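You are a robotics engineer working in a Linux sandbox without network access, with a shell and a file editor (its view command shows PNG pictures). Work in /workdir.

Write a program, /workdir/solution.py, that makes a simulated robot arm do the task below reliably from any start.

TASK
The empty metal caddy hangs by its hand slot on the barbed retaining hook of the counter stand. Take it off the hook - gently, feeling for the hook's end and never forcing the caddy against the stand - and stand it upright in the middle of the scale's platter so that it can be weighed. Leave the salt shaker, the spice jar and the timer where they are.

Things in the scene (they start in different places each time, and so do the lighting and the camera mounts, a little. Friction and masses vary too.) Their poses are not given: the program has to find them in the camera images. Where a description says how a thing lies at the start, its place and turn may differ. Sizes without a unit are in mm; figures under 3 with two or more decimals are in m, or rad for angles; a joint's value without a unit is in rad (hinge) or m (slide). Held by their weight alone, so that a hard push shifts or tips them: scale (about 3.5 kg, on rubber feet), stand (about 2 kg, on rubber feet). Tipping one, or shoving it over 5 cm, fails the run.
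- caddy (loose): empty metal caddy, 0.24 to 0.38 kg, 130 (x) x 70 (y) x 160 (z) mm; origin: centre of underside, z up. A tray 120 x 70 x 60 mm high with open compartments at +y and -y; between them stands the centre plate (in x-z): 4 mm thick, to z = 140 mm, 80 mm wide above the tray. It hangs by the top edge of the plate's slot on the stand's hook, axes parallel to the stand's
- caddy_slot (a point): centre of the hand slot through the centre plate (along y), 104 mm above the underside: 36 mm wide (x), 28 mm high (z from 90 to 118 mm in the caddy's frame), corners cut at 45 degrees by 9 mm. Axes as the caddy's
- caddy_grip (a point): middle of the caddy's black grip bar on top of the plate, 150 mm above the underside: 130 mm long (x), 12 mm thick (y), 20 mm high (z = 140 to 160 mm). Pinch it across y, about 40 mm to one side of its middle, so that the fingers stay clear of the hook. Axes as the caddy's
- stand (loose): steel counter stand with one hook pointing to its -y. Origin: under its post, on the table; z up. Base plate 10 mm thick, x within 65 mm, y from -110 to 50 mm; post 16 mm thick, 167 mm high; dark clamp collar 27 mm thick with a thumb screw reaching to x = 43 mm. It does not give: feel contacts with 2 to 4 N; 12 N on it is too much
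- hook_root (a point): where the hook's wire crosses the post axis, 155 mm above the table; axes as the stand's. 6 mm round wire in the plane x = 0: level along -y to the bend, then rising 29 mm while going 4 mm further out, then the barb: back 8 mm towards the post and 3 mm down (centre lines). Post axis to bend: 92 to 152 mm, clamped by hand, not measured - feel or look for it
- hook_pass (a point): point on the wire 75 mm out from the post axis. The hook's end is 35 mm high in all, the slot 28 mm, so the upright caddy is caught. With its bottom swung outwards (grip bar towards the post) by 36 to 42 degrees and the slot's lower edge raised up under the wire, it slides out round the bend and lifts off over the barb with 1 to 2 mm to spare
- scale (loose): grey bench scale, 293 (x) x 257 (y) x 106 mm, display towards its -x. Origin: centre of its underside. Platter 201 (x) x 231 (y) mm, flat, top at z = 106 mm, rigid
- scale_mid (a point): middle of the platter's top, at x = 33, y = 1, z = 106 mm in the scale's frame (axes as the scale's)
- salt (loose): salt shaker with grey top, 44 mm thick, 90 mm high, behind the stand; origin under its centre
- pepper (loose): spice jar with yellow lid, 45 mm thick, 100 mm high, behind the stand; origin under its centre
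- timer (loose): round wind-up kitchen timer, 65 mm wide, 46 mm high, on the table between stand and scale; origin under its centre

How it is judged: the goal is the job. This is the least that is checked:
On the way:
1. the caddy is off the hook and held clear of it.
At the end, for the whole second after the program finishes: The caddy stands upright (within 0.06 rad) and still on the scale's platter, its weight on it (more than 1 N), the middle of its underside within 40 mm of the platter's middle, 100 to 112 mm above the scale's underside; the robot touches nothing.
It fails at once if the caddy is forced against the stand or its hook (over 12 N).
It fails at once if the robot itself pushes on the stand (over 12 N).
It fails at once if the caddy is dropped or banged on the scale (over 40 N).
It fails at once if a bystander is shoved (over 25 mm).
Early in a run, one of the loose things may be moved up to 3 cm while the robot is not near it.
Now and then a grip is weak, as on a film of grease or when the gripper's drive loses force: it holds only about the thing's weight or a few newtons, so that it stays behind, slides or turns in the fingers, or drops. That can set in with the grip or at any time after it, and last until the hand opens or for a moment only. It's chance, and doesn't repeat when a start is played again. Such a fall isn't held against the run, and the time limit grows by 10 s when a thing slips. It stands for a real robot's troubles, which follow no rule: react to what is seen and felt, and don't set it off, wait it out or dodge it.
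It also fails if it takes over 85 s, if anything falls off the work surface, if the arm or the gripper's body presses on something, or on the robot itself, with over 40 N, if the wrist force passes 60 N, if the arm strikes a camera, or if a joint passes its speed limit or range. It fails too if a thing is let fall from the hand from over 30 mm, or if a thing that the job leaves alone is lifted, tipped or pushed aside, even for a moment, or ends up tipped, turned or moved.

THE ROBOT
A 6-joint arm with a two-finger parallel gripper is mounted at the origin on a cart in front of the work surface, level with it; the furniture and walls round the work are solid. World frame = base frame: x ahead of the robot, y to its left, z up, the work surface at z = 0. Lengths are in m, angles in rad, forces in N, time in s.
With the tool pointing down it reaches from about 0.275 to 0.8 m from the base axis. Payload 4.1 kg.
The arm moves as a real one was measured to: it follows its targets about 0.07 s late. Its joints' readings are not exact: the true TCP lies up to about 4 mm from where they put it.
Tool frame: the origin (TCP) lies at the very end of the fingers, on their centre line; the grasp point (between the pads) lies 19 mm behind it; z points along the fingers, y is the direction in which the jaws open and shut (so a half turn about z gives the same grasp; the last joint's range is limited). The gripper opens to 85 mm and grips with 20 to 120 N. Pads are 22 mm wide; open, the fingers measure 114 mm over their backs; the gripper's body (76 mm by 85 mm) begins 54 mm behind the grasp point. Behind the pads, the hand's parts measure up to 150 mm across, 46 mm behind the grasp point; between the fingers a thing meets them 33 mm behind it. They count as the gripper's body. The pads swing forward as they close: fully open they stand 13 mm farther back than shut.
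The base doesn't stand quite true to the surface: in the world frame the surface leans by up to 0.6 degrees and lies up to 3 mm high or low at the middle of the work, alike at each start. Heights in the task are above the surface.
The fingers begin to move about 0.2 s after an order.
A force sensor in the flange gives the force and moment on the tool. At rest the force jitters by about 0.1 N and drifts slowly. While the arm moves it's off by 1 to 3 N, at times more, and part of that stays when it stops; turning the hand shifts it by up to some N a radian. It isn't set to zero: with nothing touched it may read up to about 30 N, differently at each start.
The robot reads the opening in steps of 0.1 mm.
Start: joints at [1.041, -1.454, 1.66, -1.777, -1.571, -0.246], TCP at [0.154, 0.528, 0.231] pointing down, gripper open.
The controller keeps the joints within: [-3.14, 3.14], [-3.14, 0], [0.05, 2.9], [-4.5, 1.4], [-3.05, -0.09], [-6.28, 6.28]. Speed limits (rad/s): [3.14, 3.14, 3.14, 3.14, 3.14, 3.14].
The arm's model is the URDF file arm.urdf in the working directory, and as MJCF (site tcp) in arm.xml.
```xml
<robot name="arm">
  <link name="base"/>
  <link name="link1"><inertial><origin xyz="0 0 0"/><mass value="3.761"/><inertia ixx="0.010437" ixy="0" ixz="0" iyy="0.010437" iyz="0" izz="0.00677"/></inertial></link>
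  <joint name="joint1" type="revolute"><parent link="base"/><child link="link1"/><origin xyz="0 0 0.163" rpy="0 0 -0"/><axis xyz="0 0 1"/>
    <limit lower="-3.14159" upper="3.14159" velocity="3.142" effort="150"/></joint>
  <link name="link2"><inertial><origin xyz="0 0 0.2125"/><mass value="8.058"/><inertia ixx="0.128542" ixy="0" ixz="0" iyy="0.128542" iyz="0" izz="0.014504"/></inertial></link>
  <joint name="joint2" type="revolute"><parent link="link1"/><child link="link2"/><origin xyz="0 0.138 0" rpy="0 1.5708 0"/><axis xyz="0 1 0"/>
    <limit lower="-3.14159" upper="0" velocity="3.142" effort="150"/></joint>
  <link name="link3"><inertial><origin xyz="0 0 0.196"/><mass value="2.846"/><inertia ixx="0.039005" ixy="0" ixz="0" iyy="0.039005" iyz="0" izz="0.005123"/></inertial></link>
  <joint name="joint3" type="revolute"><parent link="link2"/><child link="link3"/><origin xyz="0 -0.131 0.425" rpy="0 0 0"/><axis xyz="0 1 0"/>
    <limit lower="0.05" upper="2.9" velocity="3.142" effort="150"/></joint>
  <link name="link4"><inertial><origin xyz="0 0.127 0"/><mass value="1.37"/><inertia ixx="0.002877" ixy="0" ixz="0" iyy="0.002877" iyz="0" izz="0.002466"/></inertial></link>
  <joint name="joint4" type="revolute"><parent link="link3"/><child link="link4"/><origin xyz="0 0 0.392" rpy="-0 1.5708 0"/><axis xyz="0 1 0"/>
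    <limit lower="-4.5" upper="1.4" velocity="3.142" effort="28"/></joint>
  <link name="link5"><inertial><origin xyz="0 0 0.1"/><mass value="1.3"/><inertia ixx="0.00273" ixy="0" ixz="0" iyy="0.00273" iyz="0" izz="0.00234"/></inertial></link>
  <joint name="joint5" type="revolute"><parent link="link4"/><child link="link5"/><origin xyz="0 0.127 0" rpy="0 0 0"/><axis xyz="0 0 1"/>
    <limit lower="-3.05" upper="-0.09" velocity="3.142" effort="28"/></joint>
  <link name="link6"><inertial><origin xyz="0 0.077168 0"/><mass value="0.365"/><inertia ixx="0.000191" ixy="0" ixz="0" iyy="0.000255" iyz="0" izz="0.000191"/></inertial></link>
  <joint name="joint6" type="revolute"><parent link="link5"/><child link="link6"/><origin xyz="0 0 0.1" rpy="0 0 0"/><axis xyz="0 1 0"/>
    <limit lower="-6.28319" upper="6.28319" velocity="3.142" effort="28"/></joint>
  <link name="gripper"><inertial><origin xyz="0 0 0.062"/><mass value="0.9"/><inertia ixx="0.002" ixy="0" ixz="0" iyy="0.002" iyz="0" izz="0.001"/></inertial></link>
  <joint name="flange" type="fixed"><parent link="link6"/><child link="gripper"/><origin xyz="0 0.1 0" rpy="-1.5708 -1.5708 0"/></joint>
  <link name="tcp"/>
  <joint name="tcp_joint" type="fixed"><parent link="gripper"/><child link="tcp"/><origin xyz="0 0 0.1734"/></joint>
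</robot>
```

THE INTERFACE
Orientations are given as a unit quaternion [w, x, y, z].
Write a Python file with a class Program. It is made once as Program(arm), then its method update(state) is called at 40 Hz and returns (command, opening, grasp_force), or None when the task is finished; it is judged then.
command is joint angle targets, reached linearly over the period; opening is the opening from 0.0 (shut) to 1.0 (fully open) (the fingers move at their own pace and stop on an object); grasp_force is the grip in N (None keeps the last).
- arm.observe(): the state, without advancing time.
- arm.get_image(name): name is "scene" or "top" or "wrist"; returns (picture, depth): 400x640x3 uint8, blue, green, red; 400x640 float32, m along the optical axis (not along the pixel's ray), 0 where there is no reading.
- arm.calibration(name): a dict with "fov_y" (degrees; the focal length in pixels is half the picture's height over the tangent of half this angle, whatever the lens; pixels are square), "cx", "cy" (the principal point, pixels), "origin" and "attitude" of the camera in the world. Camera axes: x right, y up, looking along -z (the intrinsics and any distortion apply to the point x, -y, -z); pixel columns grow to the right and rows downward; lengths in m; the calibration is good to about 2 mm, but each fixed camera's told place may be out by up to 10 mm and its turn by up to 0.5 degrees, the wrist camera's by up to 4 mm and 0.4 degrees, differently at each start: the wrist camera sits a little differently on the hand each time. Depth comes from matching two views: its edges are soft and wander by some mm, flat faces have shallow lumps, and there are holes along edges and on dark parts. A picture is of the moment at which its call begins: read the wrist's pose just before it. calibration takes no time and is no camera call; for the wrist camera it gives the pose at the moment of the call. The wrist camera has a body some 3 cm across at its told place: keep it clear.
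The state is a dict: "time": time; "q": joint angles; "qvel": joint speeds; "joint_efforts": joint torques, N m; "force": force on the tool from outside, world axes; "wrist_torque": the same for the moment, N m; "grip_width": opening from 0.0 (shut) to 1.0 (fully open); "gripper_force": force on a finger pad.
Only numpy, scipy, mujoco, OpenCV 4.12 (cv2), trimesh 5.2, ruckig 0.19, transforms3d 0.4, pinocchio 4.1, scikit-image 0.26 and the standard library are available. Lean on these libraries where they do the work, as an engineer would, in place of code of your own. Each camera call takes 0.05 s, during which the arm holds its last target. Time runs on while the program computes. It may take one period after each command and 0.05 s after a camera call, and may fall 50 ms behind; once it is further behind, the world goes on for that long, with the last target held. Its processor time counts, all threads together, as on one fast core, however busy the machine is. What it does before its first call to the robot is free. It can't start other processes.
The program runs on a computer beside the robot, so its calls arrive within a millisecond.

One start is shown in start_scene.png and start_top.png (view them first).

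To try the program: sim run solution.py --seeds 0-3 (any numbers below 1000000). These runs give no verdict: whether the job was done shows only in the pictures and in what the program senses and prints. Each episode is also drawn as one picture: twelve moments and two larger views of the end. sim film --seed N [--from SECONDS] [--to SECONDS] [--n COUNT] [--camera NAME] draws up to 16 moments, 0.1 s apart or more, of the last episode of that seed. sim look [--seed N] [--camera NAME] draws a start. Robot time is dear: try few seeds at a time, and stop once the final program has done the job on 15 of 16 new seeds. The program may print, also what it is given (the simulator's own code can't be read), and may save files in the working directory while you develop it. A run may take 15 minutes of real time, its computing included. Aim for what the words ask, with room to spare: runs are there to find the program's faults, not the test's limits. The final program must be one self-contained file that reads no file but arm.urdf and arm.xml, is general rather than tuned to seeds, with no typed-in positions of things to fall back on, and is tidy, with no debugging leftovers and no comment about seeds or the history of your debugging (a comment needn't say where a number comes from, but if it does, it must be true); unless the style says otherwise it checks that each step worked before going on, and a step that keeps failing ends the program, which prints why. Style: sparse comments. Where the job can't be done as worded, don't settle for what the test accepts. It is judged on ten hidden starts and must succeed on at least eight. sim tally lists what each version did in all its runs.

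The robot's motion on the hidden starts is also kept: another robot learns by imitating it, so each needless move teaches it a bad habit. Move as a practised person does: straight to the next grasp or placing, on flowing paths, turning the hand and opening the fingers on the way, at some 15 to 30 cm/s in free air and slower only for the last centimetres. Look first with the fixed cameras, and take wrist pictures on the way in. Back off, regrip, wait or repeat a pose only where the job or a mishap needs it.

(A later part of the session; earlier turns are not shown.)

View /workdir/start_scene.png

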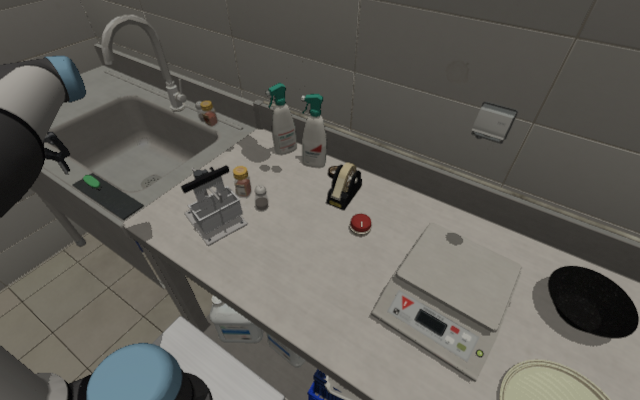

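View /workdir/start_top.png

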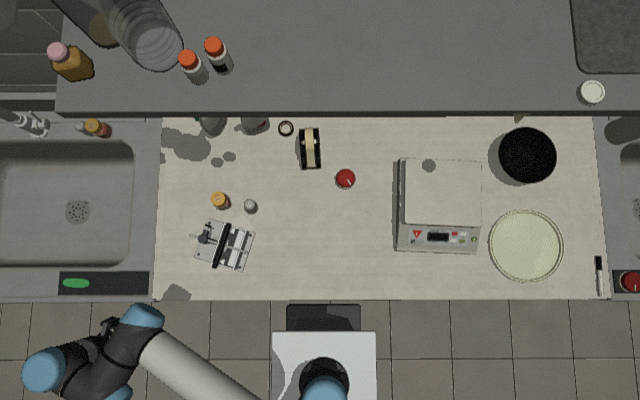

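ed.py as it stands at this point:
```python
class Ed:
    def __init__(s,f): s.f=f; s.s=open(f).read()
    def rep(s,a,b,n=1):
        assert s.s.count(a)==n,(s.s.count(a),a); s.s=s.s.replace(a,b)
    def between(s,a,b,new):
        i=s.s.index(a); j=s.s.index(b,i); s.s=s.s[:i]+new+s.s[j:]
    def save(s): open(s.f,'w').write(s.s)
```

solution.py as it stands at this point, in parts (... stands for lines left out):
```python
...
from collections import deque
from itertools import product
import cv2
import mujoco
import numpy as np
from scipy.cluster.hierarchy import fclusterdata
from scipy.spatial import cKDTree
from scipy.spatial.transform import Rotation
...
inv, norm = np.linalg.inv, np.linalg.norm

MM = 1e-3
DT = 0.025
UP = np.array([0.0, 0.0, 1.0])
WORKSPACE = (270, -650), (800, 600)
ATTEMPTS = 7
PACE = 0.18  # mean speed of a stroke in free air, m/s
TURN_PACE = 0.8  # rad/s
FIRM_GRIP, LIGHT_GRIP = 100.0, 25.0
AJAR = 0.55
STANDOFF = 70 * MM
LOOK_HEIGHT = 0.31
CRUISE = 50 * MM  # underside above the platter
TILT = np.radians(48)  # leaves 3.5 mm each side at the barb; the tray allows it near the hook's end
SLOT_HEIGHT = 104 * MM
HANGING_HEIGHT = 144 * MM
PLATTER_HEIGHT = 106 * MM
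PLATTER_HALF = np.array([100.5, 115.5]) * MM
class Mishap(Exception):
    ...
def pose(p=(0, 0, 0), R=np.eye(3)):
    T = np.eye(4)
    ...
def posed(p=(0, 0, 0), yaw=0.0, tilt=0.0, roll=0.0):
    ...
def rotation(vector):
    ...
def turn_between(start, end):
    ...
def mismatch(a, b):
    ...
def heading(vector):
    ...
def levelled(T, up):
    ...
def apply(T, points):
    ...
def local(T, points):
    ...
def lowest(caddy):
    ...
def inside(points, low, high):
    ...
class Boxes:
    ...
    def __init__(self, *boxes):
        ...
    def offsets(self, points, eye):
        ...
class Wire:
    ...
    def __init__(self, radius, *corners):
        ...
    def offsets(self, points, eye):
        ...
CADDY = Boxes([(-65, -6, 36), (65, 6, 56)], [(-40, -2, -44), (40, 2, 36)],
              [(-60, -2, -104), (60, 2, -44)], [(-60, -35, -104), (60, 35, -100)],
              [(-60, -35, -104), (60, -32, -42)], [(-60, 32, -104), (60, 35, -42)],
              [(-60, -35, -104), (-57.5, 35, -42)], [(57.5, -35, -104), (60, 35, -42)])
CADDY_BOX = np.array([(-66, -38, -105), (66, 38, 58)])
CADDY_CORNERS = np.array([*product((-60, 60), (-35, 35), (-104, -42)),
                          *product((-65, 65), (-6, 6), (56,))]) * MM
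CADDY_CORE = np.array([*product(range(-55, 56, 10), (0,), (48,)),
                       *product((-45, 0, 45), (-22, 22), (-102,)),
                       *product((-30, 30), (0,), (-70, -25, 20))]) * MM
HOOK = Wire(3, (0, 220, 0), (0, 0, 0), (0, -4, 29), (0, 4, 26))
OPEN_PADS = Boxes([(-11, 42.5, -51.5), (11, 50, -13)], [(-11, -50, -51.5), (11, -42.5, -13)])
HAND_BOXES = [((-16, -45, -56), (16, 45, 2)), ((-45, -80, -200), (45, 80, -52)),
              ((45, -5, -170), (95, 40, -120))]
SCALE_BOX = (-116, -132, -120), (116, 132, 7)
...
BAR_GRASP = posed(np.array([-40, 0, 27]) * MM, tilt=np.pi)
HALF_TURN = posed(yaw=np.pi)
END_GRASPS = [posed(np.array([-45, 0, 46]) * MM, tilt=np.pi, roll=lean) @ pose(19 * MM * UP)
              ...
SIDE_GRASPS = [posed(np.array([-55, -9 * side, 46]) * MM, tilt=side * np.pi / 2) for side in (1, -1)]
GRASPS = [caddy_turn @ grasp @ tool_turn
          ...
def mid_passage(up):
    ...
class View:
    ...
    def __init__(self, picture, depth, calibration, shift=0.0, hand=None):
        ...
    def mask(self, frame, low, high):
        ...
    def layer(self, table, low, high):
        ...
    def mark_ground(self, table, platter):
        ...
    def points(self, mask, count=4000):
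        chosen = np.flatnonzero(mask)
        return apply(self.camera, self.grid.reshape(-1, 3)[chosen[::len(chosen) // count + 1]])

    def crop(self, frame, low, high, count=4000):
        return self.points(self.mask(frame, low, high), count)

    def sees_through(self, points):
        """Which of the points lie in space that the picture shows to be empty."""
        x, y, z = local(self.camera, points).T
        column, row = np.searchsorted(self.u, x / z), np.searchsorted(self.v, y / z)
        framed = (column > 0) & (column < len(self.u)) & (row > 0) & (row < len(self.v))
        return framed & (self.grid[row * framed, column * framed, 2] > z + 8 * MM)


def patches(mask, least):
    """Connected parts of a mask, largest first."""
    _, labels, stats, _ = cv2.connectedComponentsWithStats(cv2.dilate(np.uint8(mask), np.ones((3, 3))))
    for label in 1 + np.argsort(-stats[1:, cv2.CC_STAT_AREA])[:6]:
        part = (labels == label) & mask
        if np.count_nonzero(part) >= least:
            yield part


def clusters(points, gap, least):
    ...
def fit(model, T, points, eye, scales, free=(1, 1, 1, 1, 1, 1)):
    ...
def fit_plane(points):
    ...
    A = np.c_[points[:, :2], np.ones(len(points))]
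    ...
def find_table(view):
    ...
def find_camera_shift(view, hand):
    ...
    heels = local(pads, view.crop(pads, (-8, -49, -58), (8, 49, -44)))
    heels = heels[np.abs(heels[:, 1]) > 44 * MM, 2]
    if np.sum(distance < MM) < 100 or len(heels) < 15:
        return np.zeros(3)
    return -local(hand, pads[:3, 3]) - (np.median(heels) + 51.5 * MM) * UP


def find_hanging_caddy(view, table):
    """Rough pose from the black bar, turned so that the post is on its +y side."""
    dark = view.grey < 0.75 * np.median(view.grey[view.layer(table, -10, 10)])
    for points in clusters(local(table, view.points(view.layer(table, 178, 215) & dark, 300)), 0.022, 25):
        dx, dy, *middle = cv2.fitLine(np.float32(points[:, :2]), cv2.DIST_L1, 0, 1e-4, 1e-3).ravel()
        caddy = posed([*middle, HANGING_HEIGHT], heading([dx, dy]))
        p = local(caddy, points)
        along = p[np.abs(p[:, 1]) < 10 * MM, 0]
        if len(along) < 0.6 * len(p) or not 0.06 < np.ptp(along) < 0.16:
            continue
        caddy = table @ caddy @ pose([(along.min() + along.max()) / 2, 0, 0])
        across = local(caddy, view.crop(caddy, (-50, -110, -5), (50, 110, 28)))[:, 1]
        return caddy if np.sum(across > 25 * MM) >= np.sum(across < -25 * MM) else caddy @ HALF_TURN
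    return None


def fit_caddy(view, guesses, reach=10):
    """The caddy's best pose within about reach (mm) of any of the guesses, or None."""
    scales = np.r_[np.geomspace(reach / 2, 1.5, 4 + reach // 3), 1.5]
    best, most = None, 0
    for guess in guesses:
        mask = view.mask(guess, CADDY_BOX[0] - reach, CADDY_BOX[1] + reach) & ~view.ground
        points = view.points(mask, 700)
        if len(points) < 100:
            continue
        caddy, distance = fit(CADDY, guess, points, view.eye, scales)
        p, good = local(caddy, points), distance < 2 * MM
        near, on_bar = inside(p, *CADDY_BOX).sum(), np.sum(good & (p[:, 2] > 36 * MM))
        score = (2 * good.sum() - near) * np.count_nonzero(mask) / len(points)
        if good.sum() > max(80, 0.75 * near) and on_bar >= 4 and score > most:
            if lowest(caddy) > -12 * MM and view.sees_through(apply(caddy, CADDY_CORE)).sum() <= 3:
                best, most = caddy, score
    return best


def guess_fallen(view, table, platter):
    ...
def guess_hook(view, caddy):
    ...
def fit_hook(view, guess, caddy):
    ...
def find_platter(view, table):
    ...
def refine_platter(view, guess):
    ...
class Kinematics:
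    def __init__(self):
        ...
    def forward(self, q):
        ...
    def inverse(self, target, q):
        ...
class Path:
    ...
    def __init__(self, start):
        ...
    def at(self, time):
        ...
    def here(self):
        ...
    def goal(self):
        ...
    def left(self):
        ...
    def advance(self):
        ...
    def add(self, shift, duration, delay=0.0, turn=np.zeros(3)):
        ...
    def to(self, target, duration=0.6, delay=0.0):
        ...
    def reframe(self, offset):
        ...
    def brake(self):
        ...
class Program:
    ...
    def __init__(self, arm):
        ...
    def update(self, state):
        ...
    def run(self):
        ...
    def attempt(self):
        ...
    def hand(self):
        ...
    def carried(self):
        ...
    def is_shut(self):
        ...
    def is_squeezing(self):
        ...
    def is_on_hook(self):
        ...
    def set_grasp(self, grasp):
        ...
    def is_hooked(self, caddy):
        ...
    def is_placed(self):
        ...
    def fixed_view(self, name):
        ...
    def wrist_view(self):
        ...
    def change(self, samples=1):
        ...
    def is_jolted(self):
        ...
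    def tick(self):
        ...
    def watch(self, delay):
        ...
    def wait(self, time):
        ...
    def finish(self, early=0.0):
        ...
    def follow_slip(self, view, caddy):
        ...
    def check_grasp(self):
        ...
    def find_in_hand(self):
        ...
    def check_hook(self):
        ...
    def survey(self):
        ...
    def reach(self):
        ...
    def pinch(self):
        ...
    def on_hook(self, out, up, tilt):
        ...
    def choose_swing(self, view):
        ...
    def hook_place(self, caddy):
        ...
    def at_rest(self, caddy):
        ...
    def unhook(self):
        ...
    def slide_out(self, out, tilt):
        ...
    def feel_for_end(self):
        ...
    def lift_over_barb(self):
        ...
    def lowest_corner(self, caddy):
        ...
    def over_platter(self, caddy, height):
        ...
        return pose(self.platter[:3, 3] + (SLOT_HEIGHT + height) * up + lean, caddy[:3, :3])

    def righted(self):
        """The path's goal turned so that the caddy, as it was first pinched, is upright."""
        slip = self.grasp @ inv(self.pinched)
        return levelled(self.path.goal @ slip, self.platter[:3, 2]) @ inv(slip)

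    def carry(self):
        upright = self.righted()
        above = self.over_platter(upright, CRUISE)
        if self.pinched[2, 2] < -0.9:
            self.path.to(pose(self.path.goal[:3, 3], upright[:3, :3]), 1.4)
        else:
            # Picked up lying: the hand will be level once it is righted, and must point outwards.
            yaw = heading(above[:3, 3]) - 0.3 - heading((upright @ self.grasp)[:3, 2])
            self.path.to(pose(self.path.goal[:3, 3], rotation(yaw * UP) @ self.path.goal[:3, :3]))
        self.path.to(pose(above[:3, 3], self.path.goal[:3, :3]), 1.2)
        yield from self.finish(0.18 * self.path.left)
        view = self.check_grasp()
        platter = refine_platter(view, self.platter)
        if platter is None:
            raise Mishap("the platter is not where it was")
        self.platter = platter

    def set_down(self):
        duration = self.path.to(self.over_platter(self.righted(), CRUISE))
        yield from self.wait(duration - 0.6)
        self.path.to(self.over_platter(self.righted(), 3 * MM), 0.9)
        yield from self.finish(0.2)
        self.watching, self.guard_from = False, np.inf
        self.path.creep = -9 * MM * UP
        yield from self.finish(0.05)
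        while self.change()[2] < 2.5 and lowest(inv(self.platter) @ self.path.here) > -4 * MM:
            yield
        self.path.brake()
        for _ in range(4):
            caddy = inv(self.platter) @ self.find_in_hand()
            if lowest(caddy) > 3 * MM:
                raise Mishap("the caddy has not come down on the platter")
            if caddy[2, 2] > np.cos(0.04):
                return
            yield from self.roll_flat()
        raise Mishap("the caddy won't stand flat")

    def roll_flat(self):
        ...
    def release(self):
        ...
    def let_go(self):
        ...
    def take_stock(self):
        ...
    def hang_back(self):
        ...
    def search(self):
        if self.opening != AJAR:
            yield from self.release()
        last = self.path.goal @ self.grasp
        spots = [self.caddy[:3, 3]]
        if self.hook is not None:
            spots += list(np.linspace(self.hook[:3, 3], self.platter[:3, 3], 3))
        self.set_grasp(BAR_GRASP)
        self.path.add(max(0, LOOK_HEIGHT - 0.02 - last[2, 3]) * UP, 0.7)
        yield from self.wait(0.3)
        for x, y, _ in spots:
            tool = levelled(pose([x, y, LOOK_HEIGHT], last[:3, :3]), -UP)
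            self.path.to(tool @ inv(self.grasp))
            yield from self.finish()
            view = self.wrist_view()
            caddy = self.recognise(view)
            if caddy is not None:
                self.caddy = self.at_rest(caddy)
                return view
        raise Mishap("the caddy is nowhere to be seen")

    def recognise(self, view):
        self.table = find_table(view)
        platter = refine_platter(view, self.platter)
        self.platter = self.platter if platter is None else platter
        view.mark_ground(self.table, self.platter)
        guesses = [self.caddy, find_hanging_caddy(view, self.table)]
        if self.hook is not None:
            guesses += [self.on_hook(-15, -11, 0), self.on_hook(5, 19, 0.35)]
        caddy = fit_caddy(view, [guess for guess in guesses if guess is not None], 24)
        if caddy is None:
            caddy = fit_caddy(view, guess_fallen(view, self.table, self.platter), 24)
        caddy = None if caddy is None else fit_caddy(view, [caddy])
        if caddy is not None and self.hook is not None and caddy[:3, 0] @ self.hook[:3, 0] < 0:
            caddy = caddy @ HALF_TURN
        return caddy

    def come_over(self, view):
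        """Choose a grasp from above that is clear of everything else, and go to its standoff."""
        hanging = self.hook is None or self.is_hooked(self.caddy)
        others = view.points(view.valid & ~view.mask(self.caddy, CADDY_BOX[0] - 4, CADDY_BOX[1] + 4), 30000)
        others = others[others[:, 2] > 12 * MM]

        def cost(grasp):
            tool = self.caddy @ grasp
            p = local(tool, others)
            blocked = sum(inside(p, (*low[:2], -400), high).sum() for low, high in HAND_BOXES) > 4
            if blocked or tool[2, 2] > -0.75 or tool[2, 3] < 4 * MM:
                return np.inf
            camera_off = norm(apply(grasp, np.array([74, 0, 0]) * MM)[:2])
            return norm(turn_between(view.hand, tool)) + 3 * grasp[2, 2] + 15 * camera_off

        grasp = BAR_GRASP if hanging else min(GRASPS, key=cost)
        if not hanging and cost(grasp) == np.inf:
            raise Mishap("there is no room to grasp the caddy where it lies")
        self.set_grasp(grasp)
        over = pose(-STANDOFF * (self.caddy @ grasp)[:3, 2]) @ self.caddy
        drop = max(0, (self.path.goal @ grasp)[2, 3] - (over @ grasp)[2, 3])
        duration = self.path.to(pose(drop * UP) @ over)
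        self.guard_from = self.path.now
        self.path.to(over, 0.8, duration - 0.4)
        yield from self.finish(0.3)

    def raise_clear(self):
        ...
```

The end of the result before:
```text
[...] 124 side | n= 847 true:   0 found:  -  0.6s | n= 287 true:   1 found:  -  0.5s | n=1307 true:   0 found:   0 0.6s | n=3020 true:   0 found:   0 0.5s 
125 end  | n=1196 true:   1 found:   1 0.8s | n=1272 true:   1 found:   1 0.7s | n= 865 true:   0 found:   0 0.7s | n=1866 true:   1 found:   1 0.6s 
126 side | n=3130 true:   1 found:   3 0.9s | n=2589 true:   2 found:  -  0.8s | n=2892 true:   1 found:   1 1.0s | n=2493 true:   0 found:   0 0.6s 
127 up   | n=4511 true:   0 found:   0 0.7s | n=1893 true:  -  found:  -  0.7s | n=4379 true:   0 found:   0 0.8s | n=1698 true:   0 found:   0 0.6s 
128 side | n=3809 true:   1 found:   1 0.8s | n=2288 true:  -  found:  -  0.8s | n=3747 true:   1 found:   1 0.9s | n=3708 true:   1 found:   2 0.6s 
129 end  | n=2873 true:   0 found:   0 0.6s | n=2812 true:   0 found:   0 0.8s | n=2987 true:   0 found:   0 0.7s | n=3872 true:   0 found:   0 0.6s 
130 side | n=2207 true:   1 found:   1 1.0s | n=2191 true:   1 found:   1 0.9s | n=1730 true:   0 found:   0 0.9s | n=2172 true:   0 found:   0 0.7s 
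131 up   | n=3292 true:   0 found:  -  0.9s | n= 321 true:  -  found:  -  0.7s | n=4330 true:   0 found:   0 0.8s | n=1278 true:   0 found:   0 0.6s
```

```bash
cd /workdir; python3 - <<'E'
from ed import Ed
e=Ed('solution.py'); rep=e.rep; between=e.between
between("    def sees_through(","\n\ndef patches",'''    def depth_behind(self, points):
        """How far the picture sees past each point; NaN for a point outside the picture."""
        x, y, z = local(self.camera, points).T
        column, row = np.searchsorted(self.u, x / z), np.searchsorted(self.v, y / z)
        framed = (column > 0) & (column < len(self.u)) & (row > 0) & (row < len(self.v))
        return np.where(framed, self.grid[row * framed, column * framed, 2] - z, np.nan)
''')
rep('''            if lowest(caddy) > -12 * MM and view.sees_through(apply(caddy, CADDY_CORE)).sum() <= 3:
''','''            seen_through = np.sum(view.depth_behind(apply(caddy, CADDY_CORE)) > 8 * MM)
            if seen_through <= 3 and lowest(caddy) > -12 * MM:
''')
rep('''def find_hanging_caddy(view, table):
    """Rough pose from the black bar, turned so that the post is on its +y side."""
    dark = view.grey < 0.75 * np.median(view.grey[view.layer(table, -10, 10)])
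    for points in clusters(local(table, view.points(view.layer(table, 178, 215) & dark, 300)), 0.022, 25):
''','''def dark_pixels(view, table):
    return view.grey < 0.7 * np.median(view.grey[view.layer(table, -10, 10)])


def find_hanging_caddy(view, table):
    """Rough pose from the black bar, turned so that the post is on its +y side."""
    high = view.points(view.layer(table, 178, 215) & dark_pixels(view, table), 300)
    for points in clusters(local(table, high), 0.022, 25):
''')
between("        caddy = None if caddy is None else fit_caddy(view, [caddy])","    def come_over(",'''        if caddy is None or np.isnan(view.depth_behind(apply(caddy, CADDY_CORE))).sum() > 2:
            return None
        bar = view.mask(caddy, (-67, -8, 38), (67, 8, 58))
        if 2 * np.sum(bar & dark_pixels(view, self.table)) <= bar.sum():
            return None
        if self.hook is not None and caddy[:3, 0] @ self.hook[:3, 0] < 0:
            caddy = caddy @ HALF_TURN
        return caddy

''')
rep('''            spots += list(np.linspace(self.hook[:3, 3], self.platter[:3, 3], 3))
''','''            halfway = (self.hook[:3, 3] + self.platter[:3, 3]) / 2
            spots += [halfway - [0.1, 0, 0], halfway + [0.04, 0, 0], self.platter[:3, 3], self.hook[:3, 3]]
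''')
rep("TURN_PACE = 0.8","TURN_PACE = 0.6")
between("    def carry(","    def set_down(",'''    def carry(self):
        upright = self.righted()
        above = self.over_platter(upright, CRUISE)
        lying = self.pinched[2, 2] > -0.9
        if lying:
            # The hand will be level once the caddy is righted, and must then point outwards.
            yaw = heading(above[:3, 3]) - 0.3 - heading((upright @ self.grasp)[:3, 2])
            turned = posed(yaw=yaw) @ self.path.goal
        else:
            turned = upright
        self.path.to(pose(self.path.goal[:3, 3], turned[:3, :3]))
        self.path.to(pose(above[:3, 3], turned[:3, :3]), 1.2)
        yield from self.finish(0.18 * self.path.left)
        platter = refine_platter(self.check_grasp(), self.platter)
        if platter is not None:
            self.platter = platter
        elif not lying:
            raise Mishap("the platter is not where it was")

''')
e.save()
E
python3 mock.py one 112 "('lay',5.0,1,0)" "(13.5,.5)" | cut -c1-200 | sed -n '1p;12,60p'
```

View /workdir/pics/m.png

```text
OK   112 ('lay', 5.0, 1, 0) t=31.9 off=1 qv=2.2 up=[0. 0. 1.] {'caddy-scale': (127.2, 22.3)}
        12.10 come_over [449.73 -14.11  -1.58] [ 480. -261.  141.] [-0.  1. -0.]
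        14.17 pinch [449.73 -14.11  -1.58] [ 480. -261.  141.] [-0.  1. -0.]
        15.50 raise_clear [449.75 -14.15  -1.58] [ 480. -261.  141.] [-0.  1. -0.]
        15.90 carry [449.3    5.82  -1.57] [ 480. -261.  161.] [-0.  1.  0.]
        18.12 set_down [437.71 103.75  -1.57] [ 505. -237.  259.] [-0.01  1.    0.  ]
        21.05 let_go/release [ 4.4499e+02  5.4920e+01 -4.0000e-02] [ 506. -244.  210.] [0.01 0.04 1.  ]
      22.3 s: the caddy does not stand where it was put
        22.33  [4.208e+02 5.744e+01 1.900e-01] [ 485. -227.  212.] [ 0.03 -0.21  0.98]
        22.55 search [4.2087e+02 5.7430e+01 1.9000e-01] [ 485. -227.  212.] [ 0.03 -0.21  0.98]
        25.53 come_over [440.76  55.02  -0.  ] [ 504. -240.  210.] [0. 0. 1.]
        26.23 pinch [440.76  55.02  -0.  ] [ 504. -240.  210.] [0. 0. 1.]
        27.63 raise_clear [440.76  55.     0.  ] [ 504. -240.  210.] [ 0. -0.  1.]
        28.03 carry [440.33  75.13  -0.  ] [ 504. -240.  230.] [-0.  0.  1.]
        29.08 set_down [441.59 104.46  -0.  ] [ 504. -241.  259.] [-0.  0.  1.]
        30.18 let_go/release [441.83  55.24  -0.  ] [ 504. -241.  210.] [-0.01  0.    1.  ]
```

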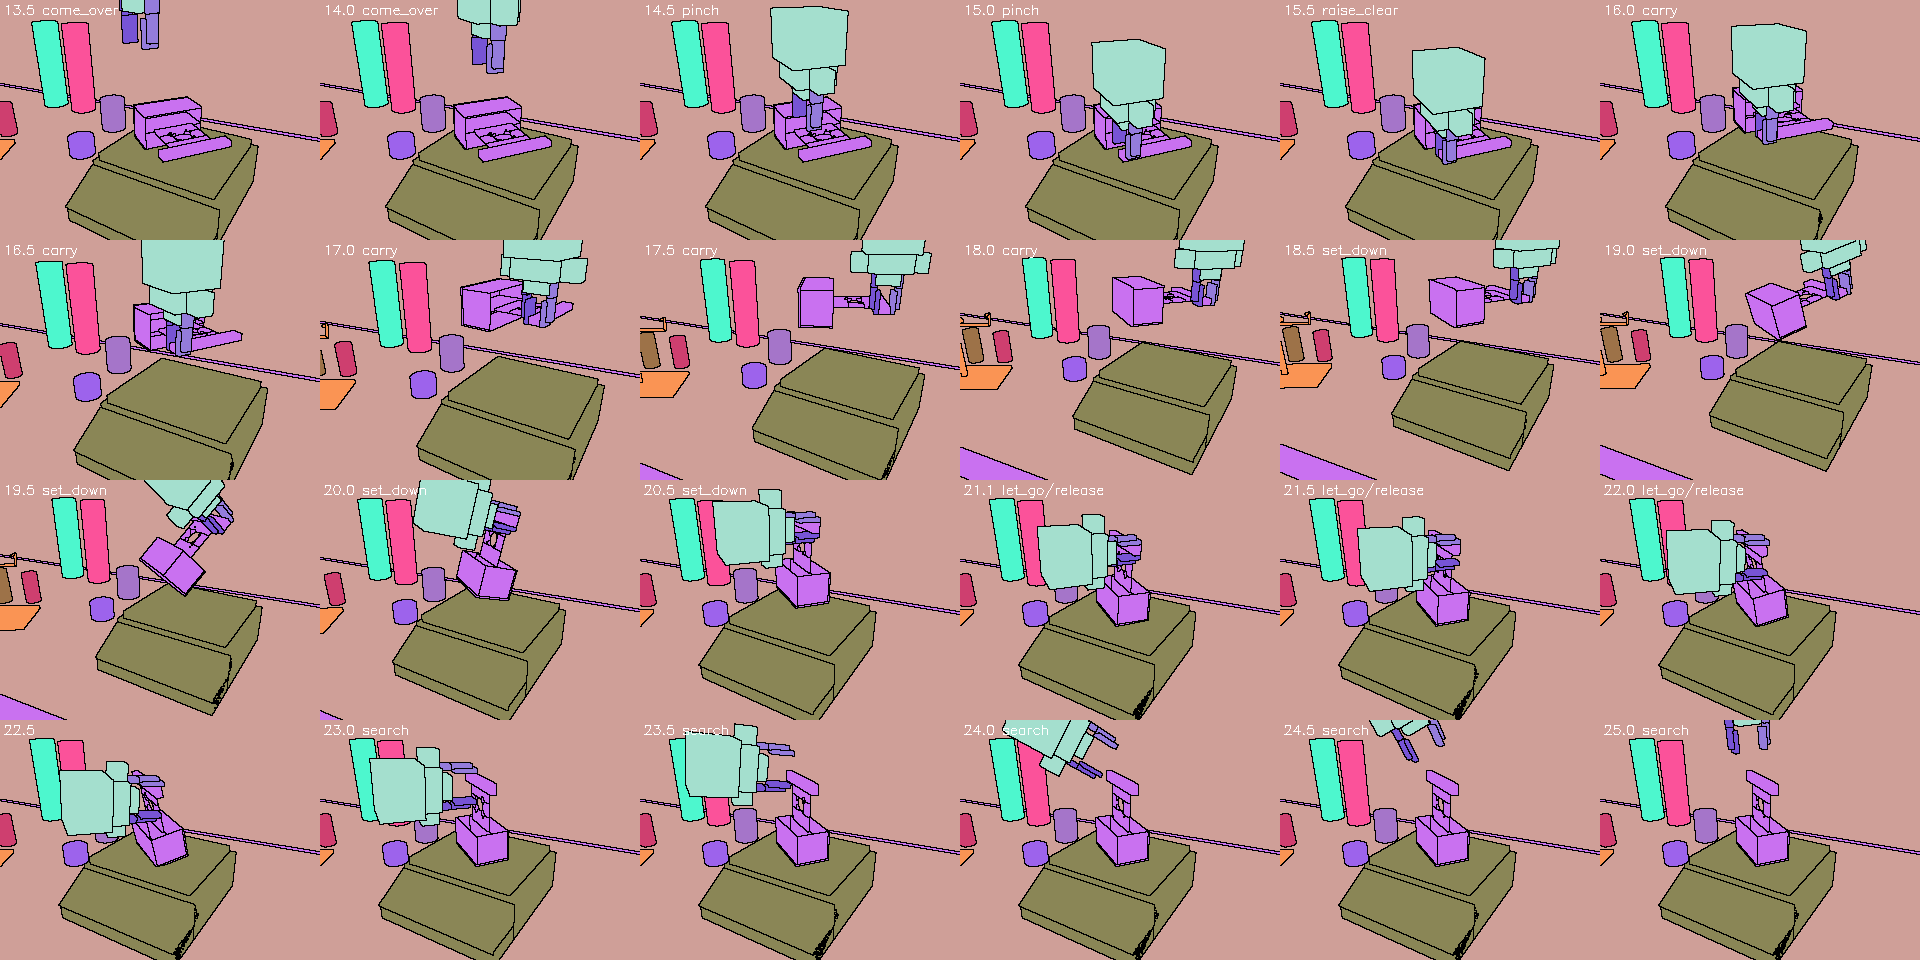

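```bash
cd /workdir; cat > topple.py <<'E'


_Q = Program
class Program(_Q):
    toppled = False
    def carry(s):
        if s.toppled:
            yield from super().carry(); return
        s.toppled = True; s.watching = False; s.guard_from = np.inf
        kind = int(abs(s.log[0]['force'][0]) * 1000) % 2 if MODE is None else MODE
        R = posed(yaw=0.2, tilt=-0.85) if kind == 0 else posed(yaw=-0.9, roll=1.0)
        T = pose([0.43, -0.02, 0.0045 - lowest(R)], R[:3, :3])
        s.path.to(pose([0, 0, 0.1]) @ T, 2.0); yield from s.finish(); s.path.to(T, 1.5); yield from s.finish()
        yield from s.release(); yield from s.wait(1.0)
        raise Mishap('dev: toppled')
E
(cat solution.py devtail.py topple.py; echo "MODE=0; _VERB=True") > devA.py; (cat solution.py devtail.py topple.py; echo "MODE=1; _VERB=True") > devB.py; sim run devA.py --seeds 3 | tail -42; sim run devB.py --seeds 2 | tail -42
```

```text
    14.95 carry
        18.45 caddy [429.73 -19.91  99.06  11.54 -48.66   0.1 ]
    20.6 s: dev: toppled
    20.55 
    20.77 search
        20.77 grasp [ 0.  0.  0. -0.  0.  0.]
        22.50 platter [ 585.32 -358.55  110.21  168.13    0.48    0.26]
        23.43 platter [ 585.32 -358.55  110.26  168.13    0.27    0.19]
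        24.48 platter [ 585.56 -358.6   110.4   168.13    0.26    0.11]
    26.37 come_over
        26.37 grasp [ 15.   -46.    36.     0.   -90.01   0.  ]
        26.37 platter [ 585.56 -358.59  111.33  168.13    0.26    0.05]
        26.37 caddy [ 452.51 -389.46   60.39 -103.93  -54.51 -173.02]
    29.13 pinch
    29.5 s: the caddy is not where it was
    29.53 
    29.86 search
        29.86 grasp [ 0.  0.  0. -0.  0.  0.]
        31.21 platter [ 585.56 -358.59  110.99  168.13    0.38    0.06]
    33.1 s: there is no room to grasp the caddy where it lies
    33.11 
        33.11 platter [ 585.56 -358.59  110.86  168.13    0.49   -0.01]
        33.11 caddy [ 412.42   49.1    22.95 -168.17  -73.4   179.72]
    33.55 search
    34.5 s: there is no room to grasp the caddy where it lies
    34.55 
        34.55 platter [ 585.69 -357.99  110.79  168.13    0.77    0.05]
        34.55 caddy [ 413.15   49.52   22.76 -168.41  -73.39  179.65]
    34.83 search
    35.7 s: there is no room to grasp the caddy where it lies
    35.73 
        35.73 platter [ 585.71 -357.85  110.72  168.13    0.69    0.07]
        35.73 caddy [ 413.95   49.23   22.9  -168.75  -73.36  179.07]
    36.00 search
    36.9 s: there is no room to grasp the caddy where it lies
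    36.90 
        36.90 platter [ 585.71 -357.85  110.66  168.13    0.62    0.04]
        36.90 caddy [ 413.93   49.92   22.78 -168.63  -73.36  179.63]
    Giving up after 7 attempts.
    /workdir/data/r2296_7045.pkl checks None swing 0.0 end [ 252.12 -364.6   -83.76   24.01  -73.95 -179.62] hooks [-0.04  2.22 -0.23  0.67  0.68  0.21  0.    0.54  0.    0.    0.    0.  ] shift [ 0.66 -1.    1.53] cpu [ 77.    91.78 324.63 337.58 735.19 758.43 794.26 991.34]
seed 3 drawn, picture: /workdir/pics/film_23_3.png
1 run
        3.15 caddy [576.6  183.46 146.97   0.54  -0.95   0.32]
        3.23 hook [575.99 122.41 158.63  -1.47   0.     0.  ]
        3.90 platter [ 591.48 -334.76  106.    176.09    0.      0.  ]
    4.08 slide_out
        4.08 grasp [-0.3  -0.   -0.23  0.    0.   -0.23]
        4.58 grasp [-0.3  -0.   -0.36 -0.    0.    0.15]
        4.58 hook [576.11 122.45 158.7    0.21   0.     0.  ]
    6.03 feel_for_end
        6.03 grasp [-0.35 -0.   -0.35 -0.    0.    0.1 ]
        6.03 hook [575.82 123.54 158.06   0.26   0.     0.  ]
    7.00 lift_over_barb
        7.00 grasp [-0.29 -0.   -0.26  0.    0.   -0.02]
        7.00 hook [575.82 122.51 158.06   0.26   0.     0.  ]
        8.40 grasp [-0.33 -0.   -0.29 -0.    0.    0.08]
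    8.50 carry
        12.95 caddy [430.02 -20.08 111.05 -51.56  -0.    57.29]
    15.1 s: dev: toppled
    15.05 
    15.28 search
        15.28 grasp [ 0.  0.  0. -0.  0.  0.]
    18.07 come_over
        18.07 grasp [-51.87   0.   -17.25  -0.     0.    55.  ]
        18.07 platter [ 588.28 -334.54  113.28  176.09    0.75    0.13]
        18.07 caddy [468.31 -69.6   67.9  -50.56  -0.17  87.69]
    19.43 pinch
        19.82 caddy [468.63 -69.92  67.71 -51.14  -0.06  87.5 ]
    20.75 raise_clear
        20.75 grasp [-51.66   0.   -17.6   -0.     0.    55.3 ]
        21.32 grasp [-46.69   0.   -18.33  -0.     0.    50.9 ]
    21.85 carry
        22.93 grasp [-46.55   0.   -18.6   -0.     0.    51.16]
    23.1 s: something is in the way
    23.05 
    23.40 carry
        23.40 grasp [-44.42   0.   -18.32  -0.     0.    49.17]
        23.98 grasp [-44.35   0.   -18.4   -0.     0.    49.02]
    24.1 s: something is in the way
    24.07 
    24.30 carry
        24.30 grasp [-44.29   0.   -18.33  -0.     0.    48.89]
seed 2 drawn, picture: /workdir/pics/film_24_2.png
1 run
```

View /workdir/pics/film_23_3.png

View /workdir/pics/film_24_2.png

```bash
cd /workdir; sim tally; python3 - <<'E'
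import pickle,numpy as np,ut,cv2,v1
np.set_printoptions(precision=2,suppress=True,linewidth=170)
log,pics=pickle.load(open('data/r2296_7045.pkl','rb'))
last=None
for l in log:
    if l['tag']!=last: print(round(l['time'],2),l['tag'],end='; '); last=l['tag']
print()
for l in log:
    if 3<l['time']<9 and (l['gripper_force']>1) and int(l['time']*40+.5)%3==0: print(round(l['time'],3),l['tag'],round(l['gripper_force'],1),round(l['grip_width']*85,1),l['force'],l['wrist_torque'],v1.to_coords(v1.BAR_GRASP@np.linalg.inv(l['grasp']))*([1000]*3+[57.3]*3))
w=[p for p in pics if p[0]=='wrist' and p[4]['time']>21][:6]
cv2.imwrite('pics/a.png',np.vstack([np.hstack([p[1] for p in w[i:i+3]]) for i in (0,3)]))
E
```

View /workdir/pics/a.png

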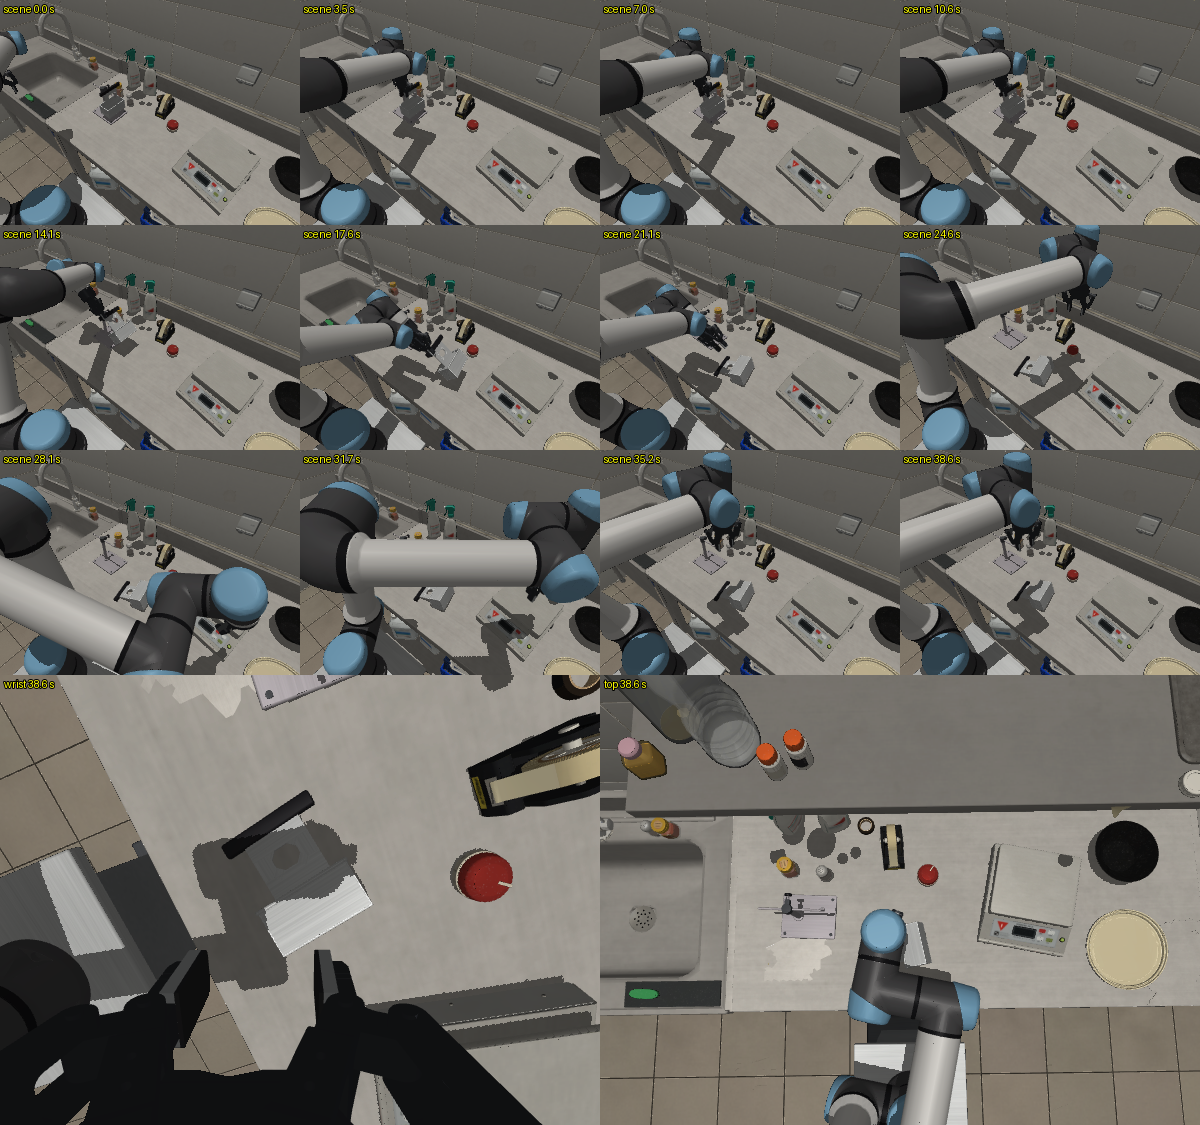

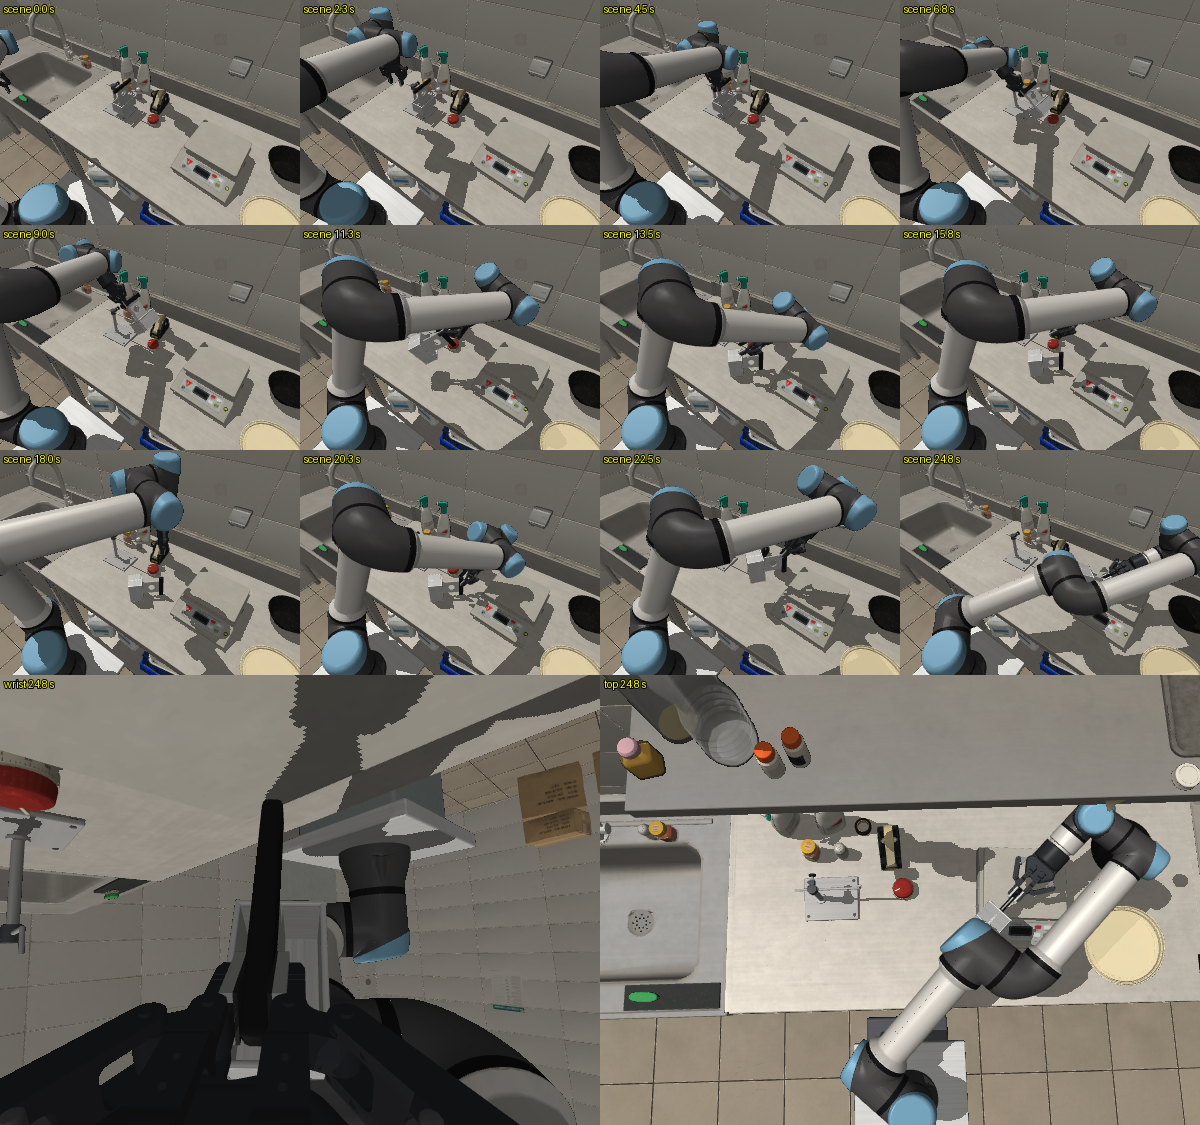

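```text
version 1, grab.py: 6 runs, on seeds 0-5; peak wrist force 0 N, highest fall 0 mm, largest shift of a thing to be left alone 0 mm
version 2, ex1.py: 2 runs, on seeds 0-1; peak wrist force 9 N, highest fall 0 mm, largest shift of a thing to be left alone 0 mm
version 3, dev.py: 10 runs, on seeds 0-9; peak wrist force 9 N, highest fall 0 mm, largest shift of a thing to be left alone 0 mm
version 4, dev.py: 4 runs, on seeds 4-5,9-10; peak wrist force 5 N, highest fall 0 mm, largest shift of a thing to be left alone 0 mm
version 5, devA.py: 1 runs, on seeds 3; peak wrist force 4 N, highest fall 0 mm, largest shift of a thing to be left alone 0 mm
version 6, devB.py: 1 runs, on seeds 2; peak wrist force 66 N, highest fall 0 mm, largest shift of a thing to be left alone 0 mm
The program as it stands hasn't run.
0.0 reach; 2.27 pinch; 3.65 slide_out; 4.15 ; 4.42 take_stock; 7.62 search; 8.53 come_over; 9.28 pinch; 10.6 slide_out; 12.55 feel_for_end; 13.45 lift_over_barb; 14.95 carry; 20.55 ; 20.77 search; 26.37 come_over; 29.13 pinch; 29.53 ; 29.86 search; 33.11 ; 33.55 search; 34.55 ; 34.83 search; 35.73 ; 36.0 search; 36.9 ; 
3.75 slide_out 99.3 10.4 [ 6.46 -1.68  1.3 ] [ 0.04 -0.1   0.01] [ 0.65  0.    0.2  -0.    0.    0.01]
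3.825 slide_out 99.1 10.4 [ 7.21 -1.8  -0.69] [ 0.06 -0.17  0.02] [ 0.65  0.    0.2  -0.    0.    0.01]
3.9 slide_out 98.0 10.4 [ 7.22 -1.88 -2.01] [-0.02 -0.11  0.  ] [ 0.65  0.    0.2  -0.    0.    0.01]
3.975 slide_out 63.5 10.9 [ 7.48 -1.54 -1.46] [-0.01 -0.15  0.  ] [ 0.65  0.    0.2  -0.    0.    0.01]
4.05 slide_out 100.6 10.3 [ 6.37 -2.13 -2.86] [0.01 0.08 0.  ] [ 0.65  0.    0.2  -0.    0.    0.01]
4.125 slide_out 100.6 10.3 [ 7.16 -2.24 -2.77] [ 0.01  0.03 -0.  ] [ 0.65  0.    0.2  -0.    0.    0.01]
4.275  100.6 10.3 [ 7.46 -1.5  -2.9 ] [0.05 0.03 0.01] [-2.38  0.   -3.21 -0.    0.    3.39]
4.35  100.6 10.3 [ 6.57 -1.68 -3.22] [0.05 0.   0.01] [-2.38  0.   -3.21 -0.    0.    3.39]
4.425 take_stock 100.6 10.3 [ 6.53 -1.64 -2.91] [ 0.05  0.01 -0.  ] [-2.56  0.   -3.21 -0.    0.    3.19]
4.5 take_stock 100.6 10.3 [ 6.45 -1.79 -2.89] [0.04 0.02 0.  ] [-2.56  0.   -3.21 -0.    0.    3.19]
4.575 take_stock 100.6 10.3 [ 6.53 -1.54 -2.84] [0.05 0.02 0.  ] [-2.56  0.   -3.21 -0.    0.    3.19]
4.65 take_stock 100.6 10.3 [ 6.54 -1.37 -2.77] [0.06 0.02 0.01] [-2.56  0.   -3.21 -0.    0.    3.19]
4.725 take_stock 100.6 10.3 [ 6.52 -1.32 -2.97] [0.04 0.02 0.01] [-2.56  0.   -3.21 -0.    0.    3.19]
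4.8 take_stock 100.6 10.3 [ 6.47 -1.23 -3.23] [0.05 0.03 0.02] [-2.56  0.   -3.21 -0.    0.    3.19]
4.875 take_stock 100.7 10.3 [ 6.73 -0.62 -2.89] [0.06 0.07 0.  ] [-2.56  0.   -3.21 -0.    0.    3.19]
4.95 take_stock 100.7 10.3 [ 5.92 -1.46 -3.04] [ 0.04  0.09 -0.01] [-2.56  0.   -3.21 -0.    0.    3.19]
5.025 take_stock 100.8 10.3 [ 7.15 -1.72 -3.55] [0.07 0.1  0.  ] [-2.56  0.   -3.21 -0.    0.    3.19]
5.1 take_stock 100.8 10.3 [ 7.52 -2.13 -2.99] [0.05 0.11 0.01] [-2.56  0.   -3.21 -0.    0.    3.19]
5.175 take_stock 100.8 10.3 [ 7.39 -1.81 -3.61] [0.07 0.14 0.  ] [-2.56  0.   -3.21 -0.    0.    3.19]
5.25 take_stock 100.8 10.3 [ 7.23 -1.31 -3.45] [0.06 0.16 0.01] [-2.56  0.   -3.21 -0.    0.    3.19]
5.325 take_stock 100.8 10.3 [ 7.45 -1.22 -3.26] [0.08 0.16 0.01] [-2.56  0.   -3.21 -0.    0.    3.19]
5.475 take_stock 100.8 10.3 [ 7.21 -1.34 -3.59] [ 0.06  0.15 -0.01] [-2.31  0.   -3.21 -0.    0.    3.31]
5.55 take_stock 100.8 10.3 [ 7.69 -1.33 -3.57] [0.07 0.14 0.01] [-2.31  0.   -3.21 -0.    0.    3.31]
5.625 take_stock 100.8 10.3 [ 7.8  -1.37 -3.43] [ 0.06  0.14 -0.01] [-2.31  0.   -3.21 -0.    0.    3.31]
5.7 take_stock 100.8 10.3 [ 7.48 -0.98 -2.63] [0.03 0.15 0.  ] [-2.31  0.   -3.21 -0.    0.    3.31]
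5.775 take_stock 100.8 10.3 [ 8.22 -1.96 -2.74] [-0.01  0.16  0.  ] [-2.31  0.   -3.21 -0.    0.    3.31]
5.85 take_stock 100.8 10.3 [ 7.72 -1.81 -2.93] [-0.02  0.17  0.  ] [-2.31  0.   -3.21 -0.    0.    3.31]
6.0 take_stock 100.8 10.3 [ 7.31 -1.62 -3.27] [-0.02  0.17  0.  ] [-2.32  0.   -3.29 -0.    0.    3.27]
6.075 take_stock 100.8 10.3 [ 7.67 -1.53 -2.69] [-0.01  0.16  0.01] [-2.32  0.   -3.29 -0.    0.    3.27]
6.15 take_stock 100.8 10.3 [ 7.24 -1.26 -2.39] [-0.01  0.15  0.01] [-2.32  0.   -3.29 -0.    0.    3.27]
6.225 take_stock 100.8 10.3 [ 6.52 -1.74 -2.43] [-0.01  0.17  0.  ] [-2.32  0.   -3.29 -0.    0.    3.27]
6.3 take_stock 100.8 10.3 [ 7.59 -1.99 -1.79] [-0.03  0.15  0.  ] [-2.32  0.   -3.29 -0.    0.    3.27]
6.375 take_stock 100.8 10.3 [ 7.1  -0.97 -3.33] [0.01 0.16 0.02] [-2.32  0.   -3.29 -0.    0.    3.27]
6.45 take_stock 100.8 10.3 [ 7.02 -1.82 -2.22] [-0.02  0.18  0.01] [-2.32  0.   -3.29 -0.    0.    3.27]
6.525 take_stock 100.8 10.3 [ 6.77 -1.39 -2.19] [-0.    0.18  0.  ] [-2.32  0.   -3.29 -0.    0.    3.27]
6.6 take_stock 100.8 10.3 [ 7.   -1.2  -1.52] [-0.01  0.17  0.  ] [-2.32  0.   -3.29 -0.    0.    3.27]
6.675 take_stock 100.8 10.3 [ 7.01 -1.29 -1.52] [0.   0.16 0.02] [-2.32  0.   -3.29 -0.    0.    3.27]
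```

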